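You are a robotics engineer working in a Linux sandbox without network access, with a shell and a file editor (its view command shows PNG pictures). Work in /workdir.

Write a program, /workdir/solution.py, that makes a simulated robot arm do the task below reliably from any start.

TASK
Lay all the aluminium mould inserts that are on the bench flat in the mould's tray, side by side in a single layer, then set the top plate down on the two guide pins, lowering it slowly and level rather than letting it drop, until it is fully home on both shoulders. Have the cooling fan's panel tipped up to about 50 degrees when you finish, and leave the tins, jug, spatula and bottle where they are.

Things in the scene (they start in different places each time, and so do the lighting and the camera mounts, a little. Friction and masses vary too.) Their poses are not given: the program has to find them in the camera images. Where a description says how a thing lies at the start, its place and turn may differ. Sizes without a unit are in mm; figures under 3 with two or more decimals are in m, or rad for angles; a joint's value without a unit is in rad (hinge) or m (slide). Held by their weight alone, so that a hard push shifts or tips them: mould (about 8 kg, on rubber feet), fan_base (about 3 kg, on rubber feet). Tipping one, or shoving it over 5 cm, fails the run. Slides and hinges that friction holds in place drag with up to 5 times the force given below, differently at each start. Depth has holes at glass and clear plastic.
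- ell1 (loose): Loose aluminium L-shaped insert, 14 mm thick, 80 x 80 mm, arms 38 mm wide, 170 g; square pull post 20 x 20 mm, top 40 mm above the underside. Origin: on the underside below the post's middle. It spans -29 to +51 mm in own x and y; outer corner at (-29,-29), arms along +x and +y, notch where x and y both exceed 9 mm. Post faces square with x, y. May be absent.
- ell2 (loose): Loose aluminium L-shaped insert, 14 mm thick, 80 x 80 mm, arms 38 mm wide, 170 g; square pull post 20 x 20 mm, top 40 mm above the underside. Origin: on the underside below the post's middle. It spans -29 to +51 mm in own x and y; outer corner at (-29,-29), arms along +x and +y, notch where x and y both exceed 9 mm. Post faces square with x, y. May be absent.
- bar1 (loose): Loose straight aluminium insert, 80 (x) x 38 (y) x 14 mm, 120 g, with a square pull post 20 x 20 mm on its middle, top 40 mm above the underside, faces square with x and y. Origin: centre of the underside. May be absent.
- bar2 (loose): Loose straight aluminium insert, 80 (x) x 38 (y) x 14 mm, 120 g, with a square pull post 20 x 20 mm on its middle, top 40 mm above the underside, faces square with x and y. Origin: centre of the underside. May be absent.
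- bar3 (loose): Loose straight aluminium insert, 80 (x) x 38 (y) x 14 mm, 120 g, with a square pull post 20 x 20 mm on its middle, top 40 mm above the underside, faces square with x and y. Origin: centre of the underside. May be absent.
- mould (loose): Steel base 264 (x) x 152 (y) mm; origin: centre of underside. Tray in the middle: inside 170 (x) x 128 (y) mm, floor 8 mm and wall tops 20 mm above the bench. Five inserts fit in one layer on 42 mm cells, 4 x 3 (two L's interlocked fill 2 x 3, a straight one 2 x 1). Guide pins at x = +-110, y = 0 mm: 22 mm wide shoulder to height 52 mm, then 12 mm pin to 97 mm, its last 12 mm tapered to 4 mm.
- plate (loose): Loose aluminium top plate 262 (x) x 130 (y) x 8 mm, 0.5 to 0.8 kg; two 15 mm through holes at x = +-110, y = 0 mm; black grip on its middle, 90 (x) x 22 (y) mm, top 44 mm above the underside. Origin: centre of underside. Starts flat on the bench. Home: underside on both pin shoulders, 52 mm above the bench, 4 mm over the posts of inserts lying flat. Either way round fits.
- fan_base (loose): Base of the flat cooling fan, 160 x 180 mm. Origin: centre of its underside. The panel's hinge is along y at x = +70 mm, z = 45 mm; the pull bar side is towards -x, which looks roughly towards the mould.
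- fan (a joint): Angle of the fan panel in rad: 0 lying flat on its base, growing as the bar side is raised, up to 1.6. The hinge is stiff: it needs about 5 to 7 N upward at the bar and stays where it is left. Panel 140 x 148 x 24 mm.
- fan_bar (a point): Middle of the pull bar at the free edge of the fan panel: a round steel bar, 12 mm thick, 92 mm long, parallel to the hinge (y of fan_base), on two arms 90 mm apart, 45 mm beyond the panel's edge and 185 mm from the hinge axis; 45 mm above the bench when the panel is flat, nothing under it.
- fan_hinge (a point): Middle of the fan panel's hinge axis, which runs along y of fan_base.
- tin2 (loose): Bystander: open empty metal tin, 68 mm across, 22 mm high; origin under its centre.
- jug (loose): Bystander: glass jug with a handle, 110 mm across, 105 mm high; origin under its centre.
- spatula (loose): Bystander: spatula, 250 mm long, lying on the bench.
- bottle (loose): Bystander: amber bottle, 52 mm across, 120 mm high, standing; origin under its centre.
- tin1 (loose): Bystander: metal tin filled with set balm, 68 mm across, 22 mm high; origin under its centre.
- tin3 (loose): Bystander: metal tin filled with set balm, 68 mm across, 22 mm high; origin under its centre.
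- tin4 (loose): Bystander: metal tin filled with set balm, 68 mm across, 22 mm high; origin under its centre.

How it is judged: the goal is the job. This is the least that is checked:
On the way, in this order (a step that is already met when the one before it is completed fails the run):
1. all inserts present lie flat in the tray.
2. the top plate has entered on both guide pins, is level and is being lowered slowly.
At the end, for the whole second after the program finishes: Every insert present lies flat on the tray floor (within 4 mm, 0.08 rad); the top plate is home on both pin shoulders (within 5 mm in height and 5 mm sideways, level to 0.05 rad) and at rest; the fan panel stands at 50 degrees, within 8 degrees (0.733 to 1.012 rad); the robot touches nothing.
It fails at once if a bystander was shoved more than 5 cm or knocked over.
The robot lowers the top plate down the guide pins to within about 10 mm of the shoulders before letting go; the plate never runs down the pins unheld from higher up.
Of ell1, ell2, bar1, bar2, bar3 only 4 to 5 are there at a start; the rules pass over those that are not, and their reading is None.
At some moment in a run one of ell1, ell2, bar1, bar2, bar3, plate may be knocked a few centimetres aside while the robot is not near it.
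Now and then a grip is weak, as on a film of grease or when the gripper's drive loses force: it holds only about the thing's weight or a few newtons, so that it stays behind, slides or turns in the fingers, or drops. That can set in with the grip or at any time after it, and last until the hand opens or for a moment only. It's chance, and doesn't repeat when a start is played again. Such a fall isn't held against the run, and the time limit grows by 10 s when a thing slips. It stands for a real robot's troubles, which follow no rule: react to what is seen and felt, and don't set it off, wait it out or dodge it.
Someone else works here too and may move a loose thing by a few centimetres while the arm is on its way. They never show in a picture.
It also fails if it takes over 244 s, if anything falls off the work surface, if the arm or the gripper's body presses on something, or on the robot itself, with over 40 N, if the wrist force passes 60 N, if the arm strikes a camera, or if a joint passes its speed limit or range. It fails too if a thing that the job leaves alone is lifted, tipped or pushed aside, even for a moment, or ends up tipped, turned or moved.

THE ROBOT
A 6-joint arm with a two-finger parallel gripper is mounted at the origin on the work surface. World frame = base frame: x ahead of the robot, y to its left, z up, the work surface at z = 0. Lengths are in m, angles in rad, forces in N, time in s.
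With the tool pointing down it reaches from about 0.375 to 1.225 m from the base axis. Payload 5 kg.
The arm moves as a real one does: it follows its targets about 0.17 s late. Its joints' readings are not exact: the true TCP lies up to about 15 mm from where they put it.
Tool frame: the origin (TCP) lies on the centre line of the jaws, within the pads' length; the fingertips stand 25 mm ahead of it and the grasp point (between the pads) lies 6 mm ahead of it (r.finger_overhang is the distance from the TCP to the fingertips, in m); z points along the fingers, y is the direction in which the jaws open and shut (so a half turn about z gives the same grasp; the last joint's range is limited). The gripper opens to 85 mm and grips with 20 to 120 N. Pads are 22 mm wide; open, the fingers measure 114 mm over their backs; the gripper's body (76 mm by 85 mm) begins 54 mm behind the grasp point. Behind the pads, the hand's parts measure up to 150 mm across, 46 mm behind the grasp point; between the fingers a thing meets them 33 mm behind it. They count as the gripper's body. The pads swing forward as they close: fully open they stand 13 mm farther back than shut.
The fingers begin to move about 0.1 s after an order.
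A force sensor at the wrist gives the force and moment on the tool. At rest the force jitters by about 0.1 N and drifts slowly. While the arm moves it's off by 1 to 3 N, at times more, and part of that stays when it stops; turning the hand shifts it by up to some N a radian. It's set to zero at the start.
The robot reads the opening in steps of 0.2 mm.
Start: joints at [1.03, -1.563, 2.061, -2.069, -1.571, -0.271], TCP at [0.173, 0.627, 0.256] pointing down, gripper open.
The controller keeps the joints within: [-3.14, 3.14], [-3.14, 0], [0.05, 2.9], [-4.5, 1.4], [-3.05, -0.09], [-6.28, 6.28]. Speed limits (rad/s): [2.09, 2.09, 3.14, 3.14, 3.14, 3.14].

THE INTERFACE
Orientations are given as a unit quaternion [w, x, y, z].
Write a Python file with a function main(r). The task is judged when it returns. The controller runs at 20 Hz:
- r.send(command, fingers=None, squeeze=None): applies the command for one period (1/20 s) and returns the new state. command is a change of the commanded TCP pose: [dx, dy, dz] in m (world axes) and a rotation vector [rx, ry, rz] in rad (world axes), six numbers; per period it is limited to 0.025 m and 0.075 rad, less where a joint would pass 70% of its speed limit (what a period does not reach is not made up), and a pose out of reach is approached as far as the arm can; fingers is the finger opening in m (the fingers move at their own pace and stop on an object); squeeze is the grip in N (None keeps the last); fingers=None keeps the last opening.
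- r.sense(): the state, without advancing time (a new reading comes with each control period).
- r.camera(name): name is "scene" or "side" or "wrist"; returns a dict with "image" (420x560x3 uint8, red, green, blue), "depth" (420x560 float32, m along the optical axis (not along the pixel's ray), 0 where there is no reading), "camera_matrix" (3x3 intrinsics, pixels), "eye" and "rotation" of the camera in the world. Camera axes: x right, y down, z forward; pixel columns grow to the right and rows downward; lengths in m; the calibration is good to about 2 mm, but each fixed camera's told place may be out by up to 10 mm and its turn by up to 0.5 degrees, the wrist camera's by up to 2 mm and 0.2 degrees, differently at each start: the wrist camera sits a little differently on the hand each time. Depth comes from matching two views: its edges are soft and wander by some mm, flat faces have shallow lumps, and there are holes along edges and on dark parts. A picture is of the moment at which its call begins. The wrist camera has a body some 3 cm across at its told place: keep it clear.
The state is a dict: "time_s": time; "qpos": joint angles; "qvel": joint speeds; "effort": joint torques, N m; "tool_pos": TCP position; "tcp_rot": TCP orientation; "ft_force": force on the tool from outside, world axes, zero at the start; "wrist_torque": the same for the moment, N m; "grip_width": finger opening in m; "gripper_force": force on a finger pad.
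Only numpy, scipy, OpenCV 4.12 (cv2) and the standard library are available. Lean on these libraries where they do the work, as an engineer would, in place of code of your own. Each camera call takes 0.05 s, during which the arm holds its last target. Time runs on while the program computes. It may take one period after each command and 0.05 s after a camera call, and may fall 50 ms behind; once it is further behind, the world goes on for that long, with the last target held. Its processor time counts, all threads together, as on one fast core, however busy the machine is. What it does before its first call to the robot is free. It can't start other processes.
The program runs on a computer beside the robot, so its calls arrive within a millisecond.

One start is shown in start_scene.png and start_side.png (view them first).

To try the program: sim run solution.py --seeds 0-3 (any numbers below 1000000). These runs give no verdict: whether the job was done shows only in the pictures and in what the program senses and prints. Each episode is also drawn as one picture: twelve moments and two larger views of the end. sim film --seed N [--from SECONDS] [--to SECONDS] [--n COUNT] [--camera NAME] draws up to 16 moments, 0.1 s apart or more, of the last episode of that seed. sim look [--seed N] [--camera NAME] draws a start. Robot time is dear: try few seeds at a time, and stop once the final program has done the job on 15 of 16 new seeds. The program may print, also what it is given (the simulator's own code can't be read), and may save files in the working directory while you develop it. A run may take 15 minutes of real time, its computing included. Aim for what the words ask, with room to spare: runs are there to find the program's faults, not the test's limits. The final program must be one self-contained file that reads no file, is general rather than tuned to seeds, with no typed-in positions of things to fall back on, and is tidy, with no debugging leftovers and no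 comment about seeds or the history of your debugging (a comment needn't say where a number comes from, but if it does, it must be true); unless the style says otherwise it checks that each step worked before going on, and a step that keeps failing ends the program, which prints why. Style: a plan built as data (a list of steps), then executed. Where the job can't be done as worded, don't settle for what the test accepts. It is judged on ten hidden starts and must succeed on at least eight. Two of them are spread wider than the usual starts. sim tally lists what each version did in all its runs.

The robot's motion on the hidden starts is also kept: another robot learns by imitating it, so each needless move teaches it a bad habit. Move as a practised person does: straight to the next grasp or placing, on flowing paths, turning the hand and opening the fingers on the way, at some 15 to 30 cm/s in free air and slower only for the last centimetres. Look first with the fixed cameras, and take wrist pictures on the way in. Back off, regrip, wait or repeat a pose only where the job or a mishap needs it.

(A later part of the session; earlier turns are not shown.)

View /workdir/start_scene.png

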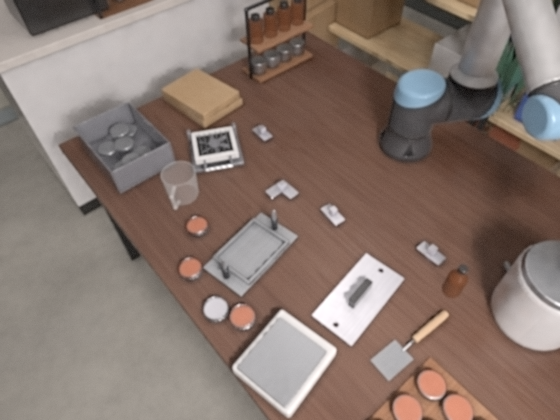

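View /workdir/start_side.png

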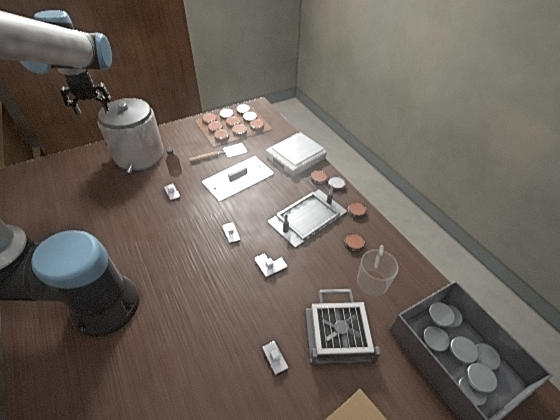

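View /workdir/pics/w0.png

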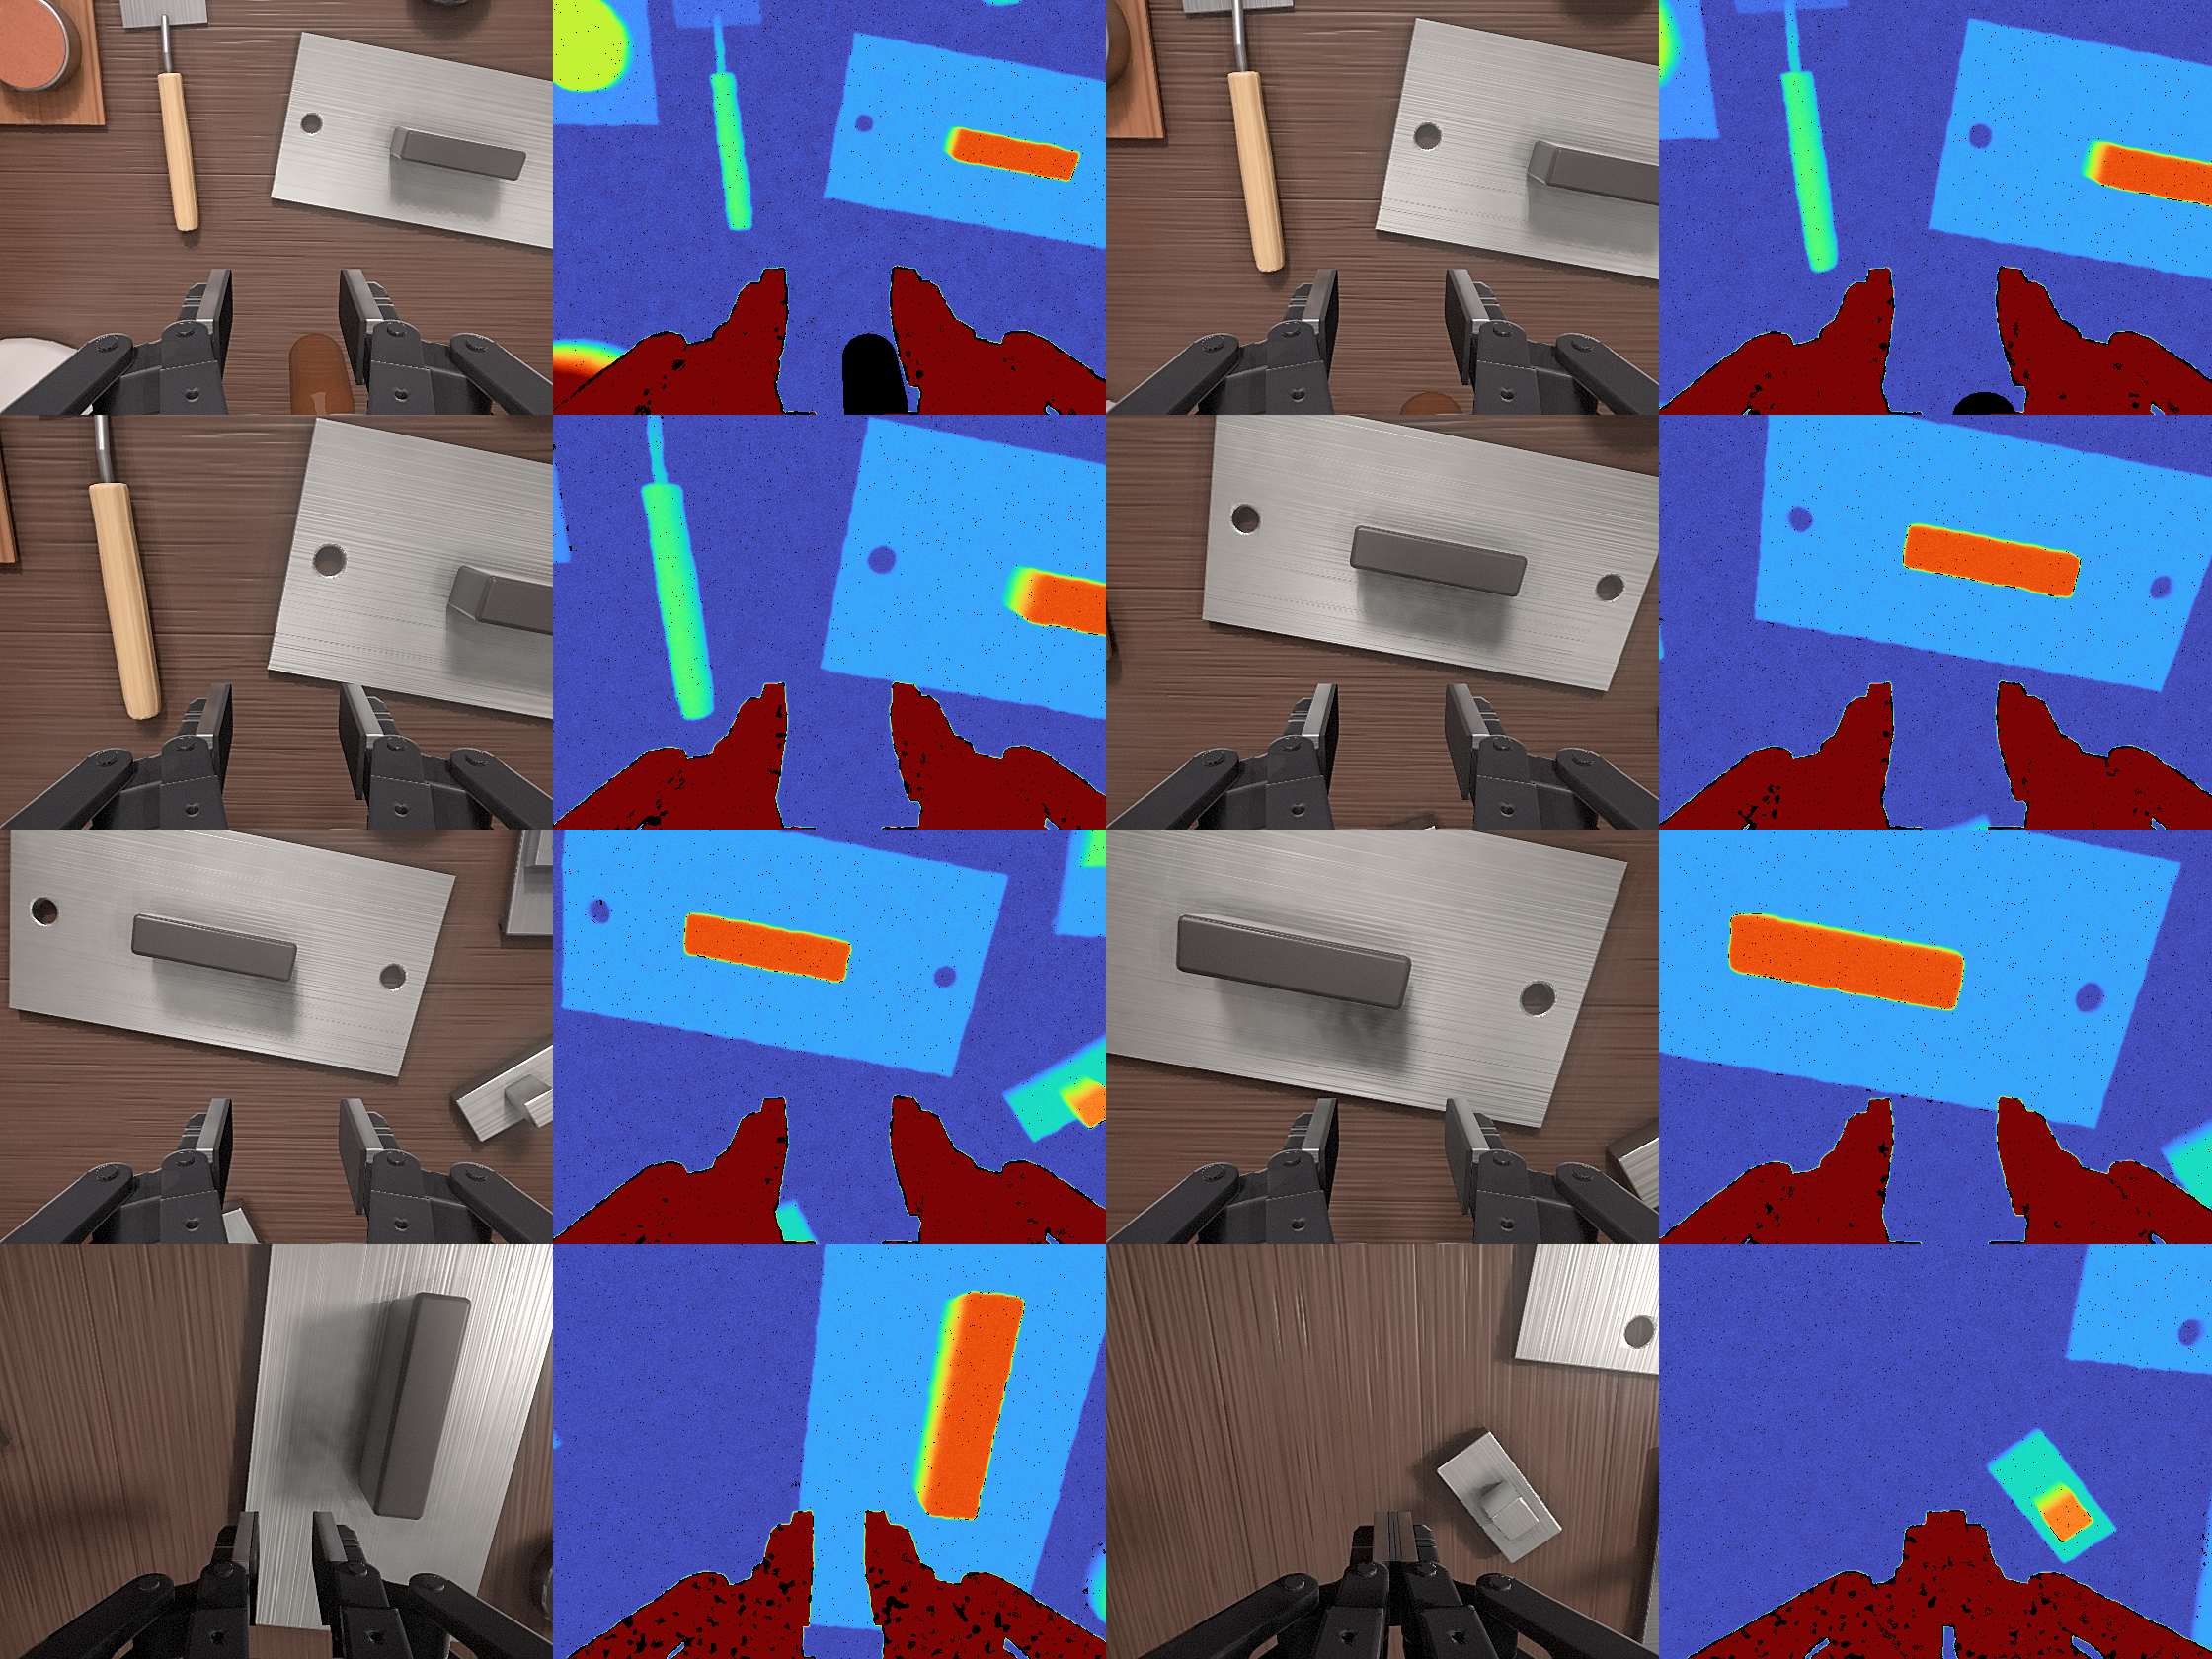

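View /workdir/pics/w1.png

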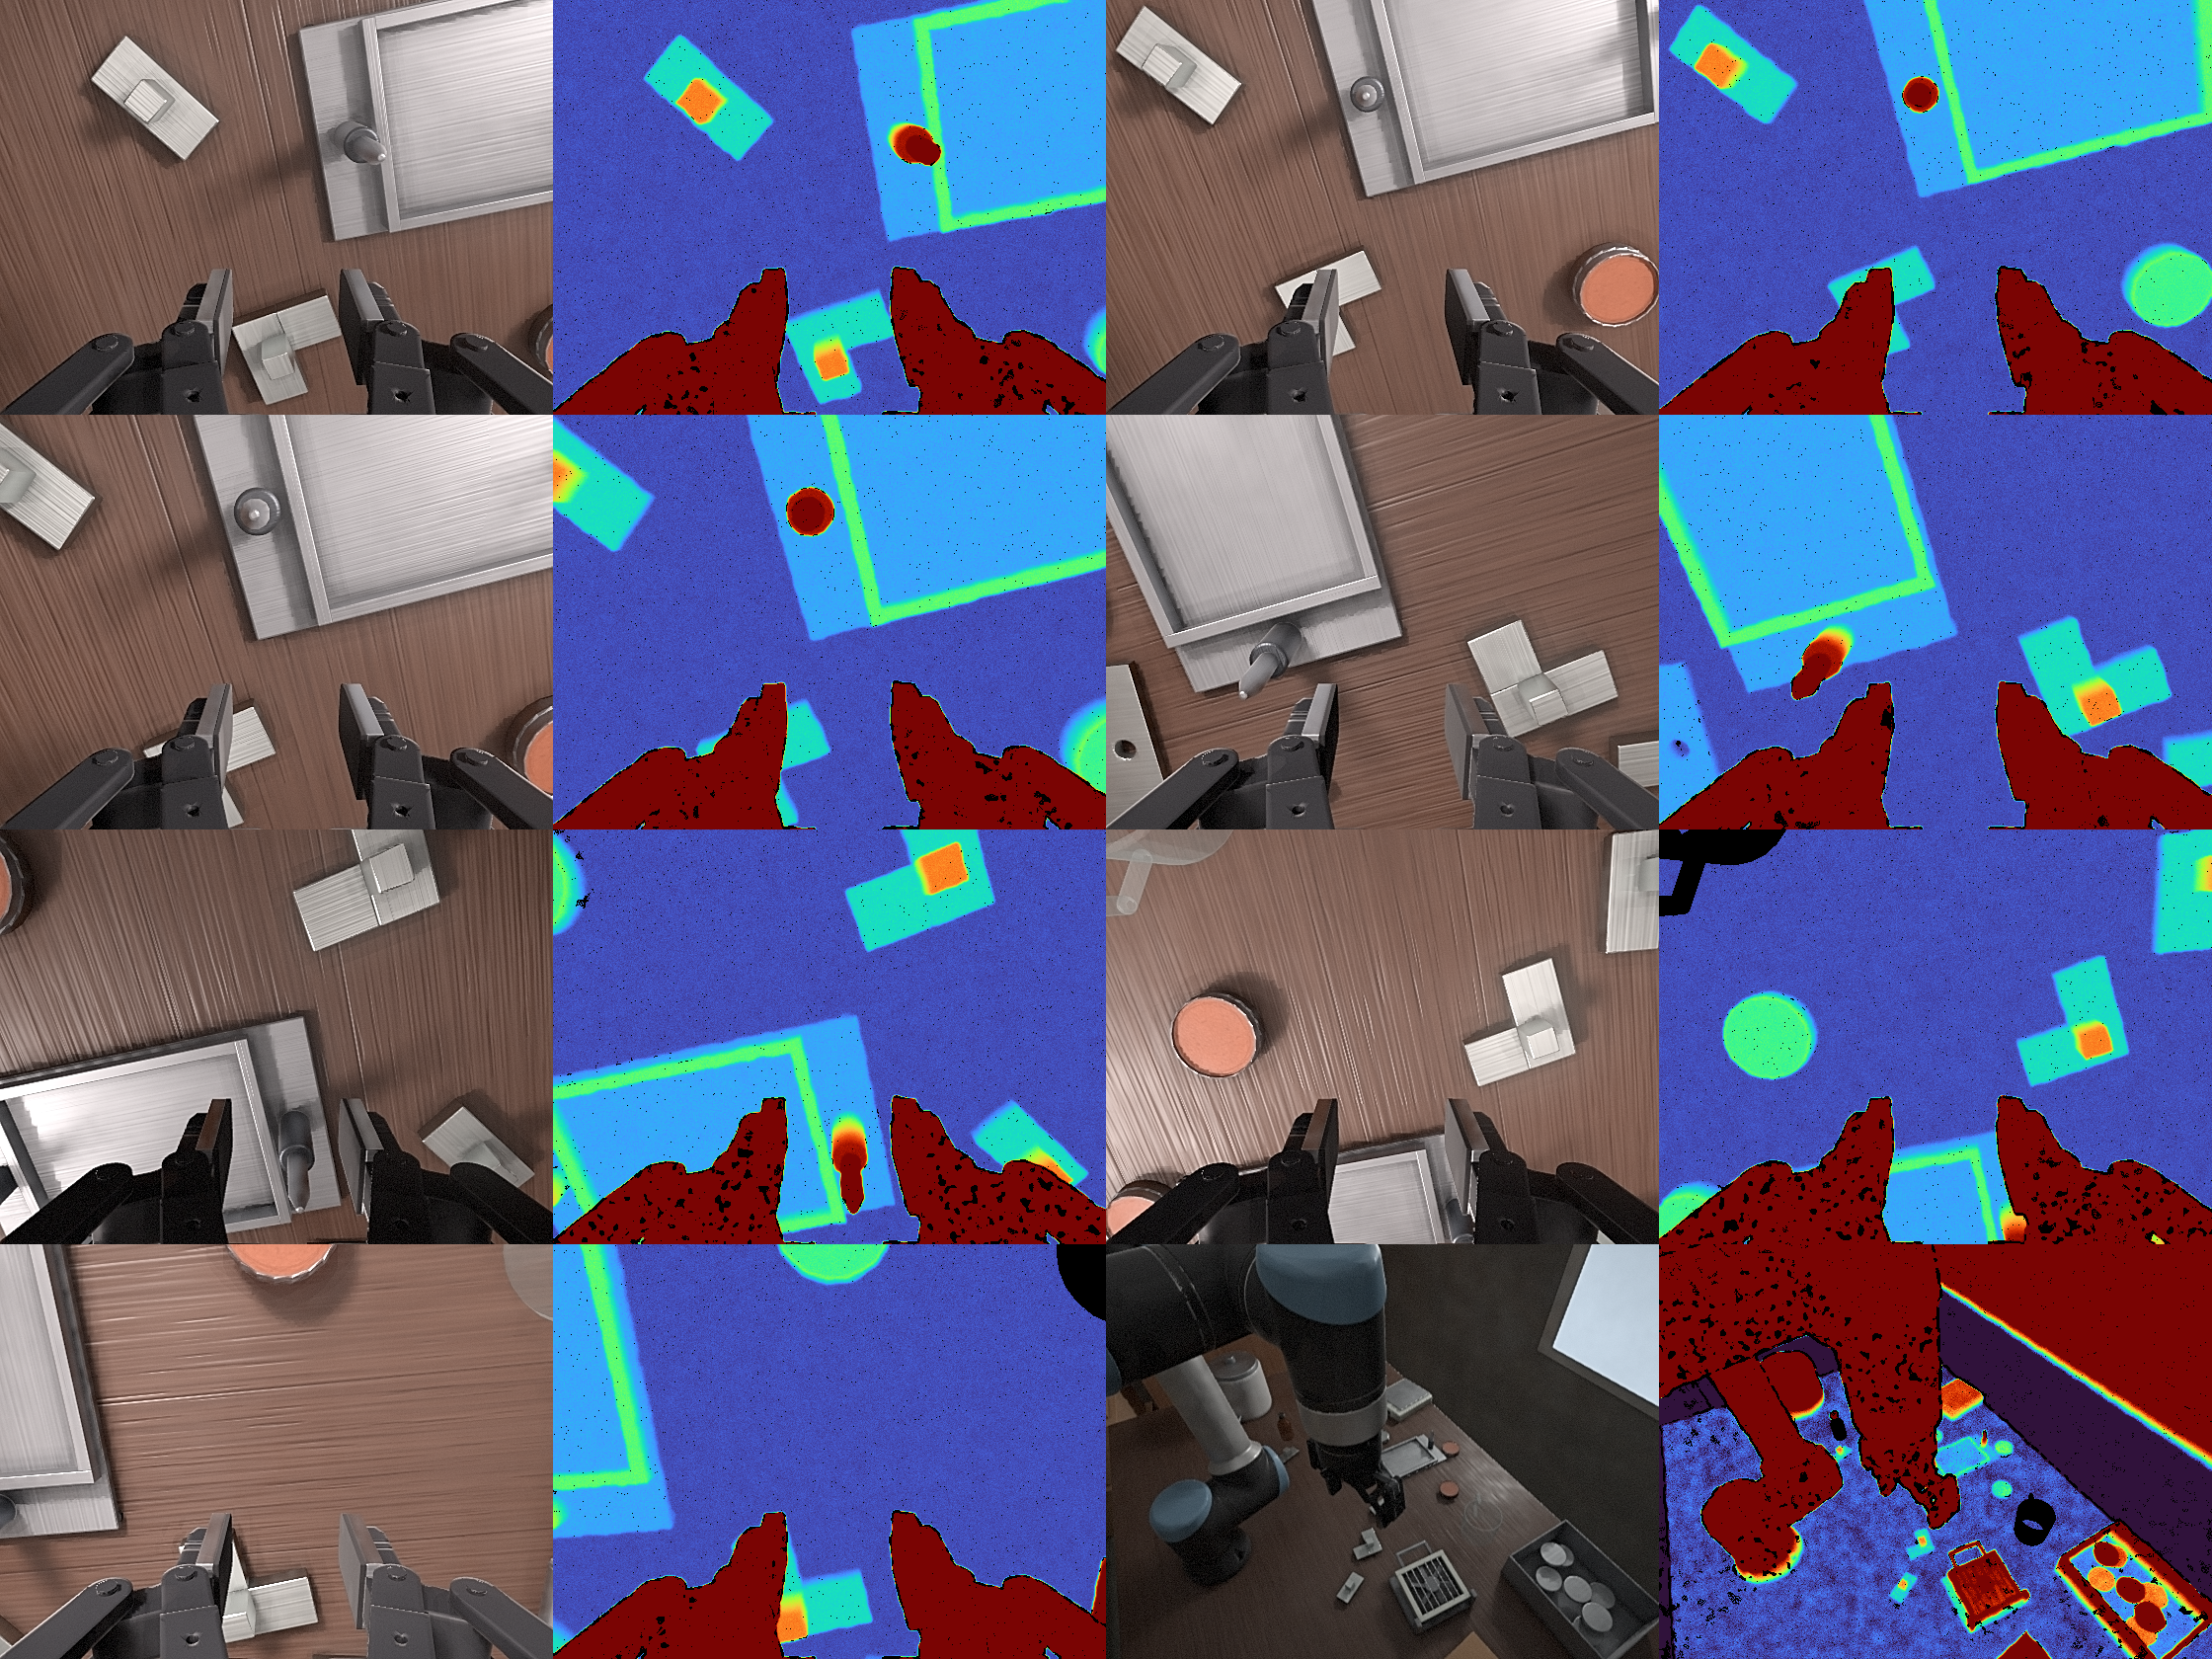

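```bash
cd /workdir; cat > v4.py <<'E'
import pickle,numpy as np,cv2,glob
from scipy.spatial.transform import Rotation as R
log,pics=pickle.load(open('data/p2.pkl','rb'))
def cloud(c):
    K=c['camera_matrix'];z=c['depth'];v,u=np.indices(z.shape)
    P=np.stack([(u-K[0,2])/K[0,0]*z,(v-K[1,2])/K[1,1]*z,z],-1)
    return P@R.from_quat(c['rotation'],scalar_first=True).as_matrix().T+c['eye']
rows=[]
for a in(24,26,28):
    im=np.full((700,1400,3),255,'u1')
    for k in range(-140,141,10):
        col=(150,)*3 if k%50==0 else (225,)*3
        for o in(350,1050):cv2.line(im,(o+k*3,0),(o+k*3,700),col) if abs(k)<=110 else 0
    for k in range(-190,31,10):
        cv2.line(im,(0,600+k*3),(1400,600+k*3),(150,)*3 if k%50==0 else (225,)*3)
    for i,col in((a,(255,0,0)),(a+1,(0,0,255))):
        _,n,s,c=pics[i];P=cloud(c)[c['depth']>0]
        P=R.from_quat(s['tcp_rot'],scalar_first=True).inv().apply(P-s['tool_pos'])*1e3
        P=P[(abs(P[:,:2])<112).all(1)&(P[:,2]>-195)&(P[:,2]<32)]
        for o,ax in((350,1),(1050,0)):
            for p in P:cv2.circle(im,(int(o+p[ax]*3),int(600+p[2]*3)),0 if i==a else 2,col,-1)
    rows.append(im)
cv2.imwrite('pics/h.png',np.vstack(rows))
E
python3 v4.py
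```

View /workdir/pics/h.png

View /workdir/pics/film_13_1.png

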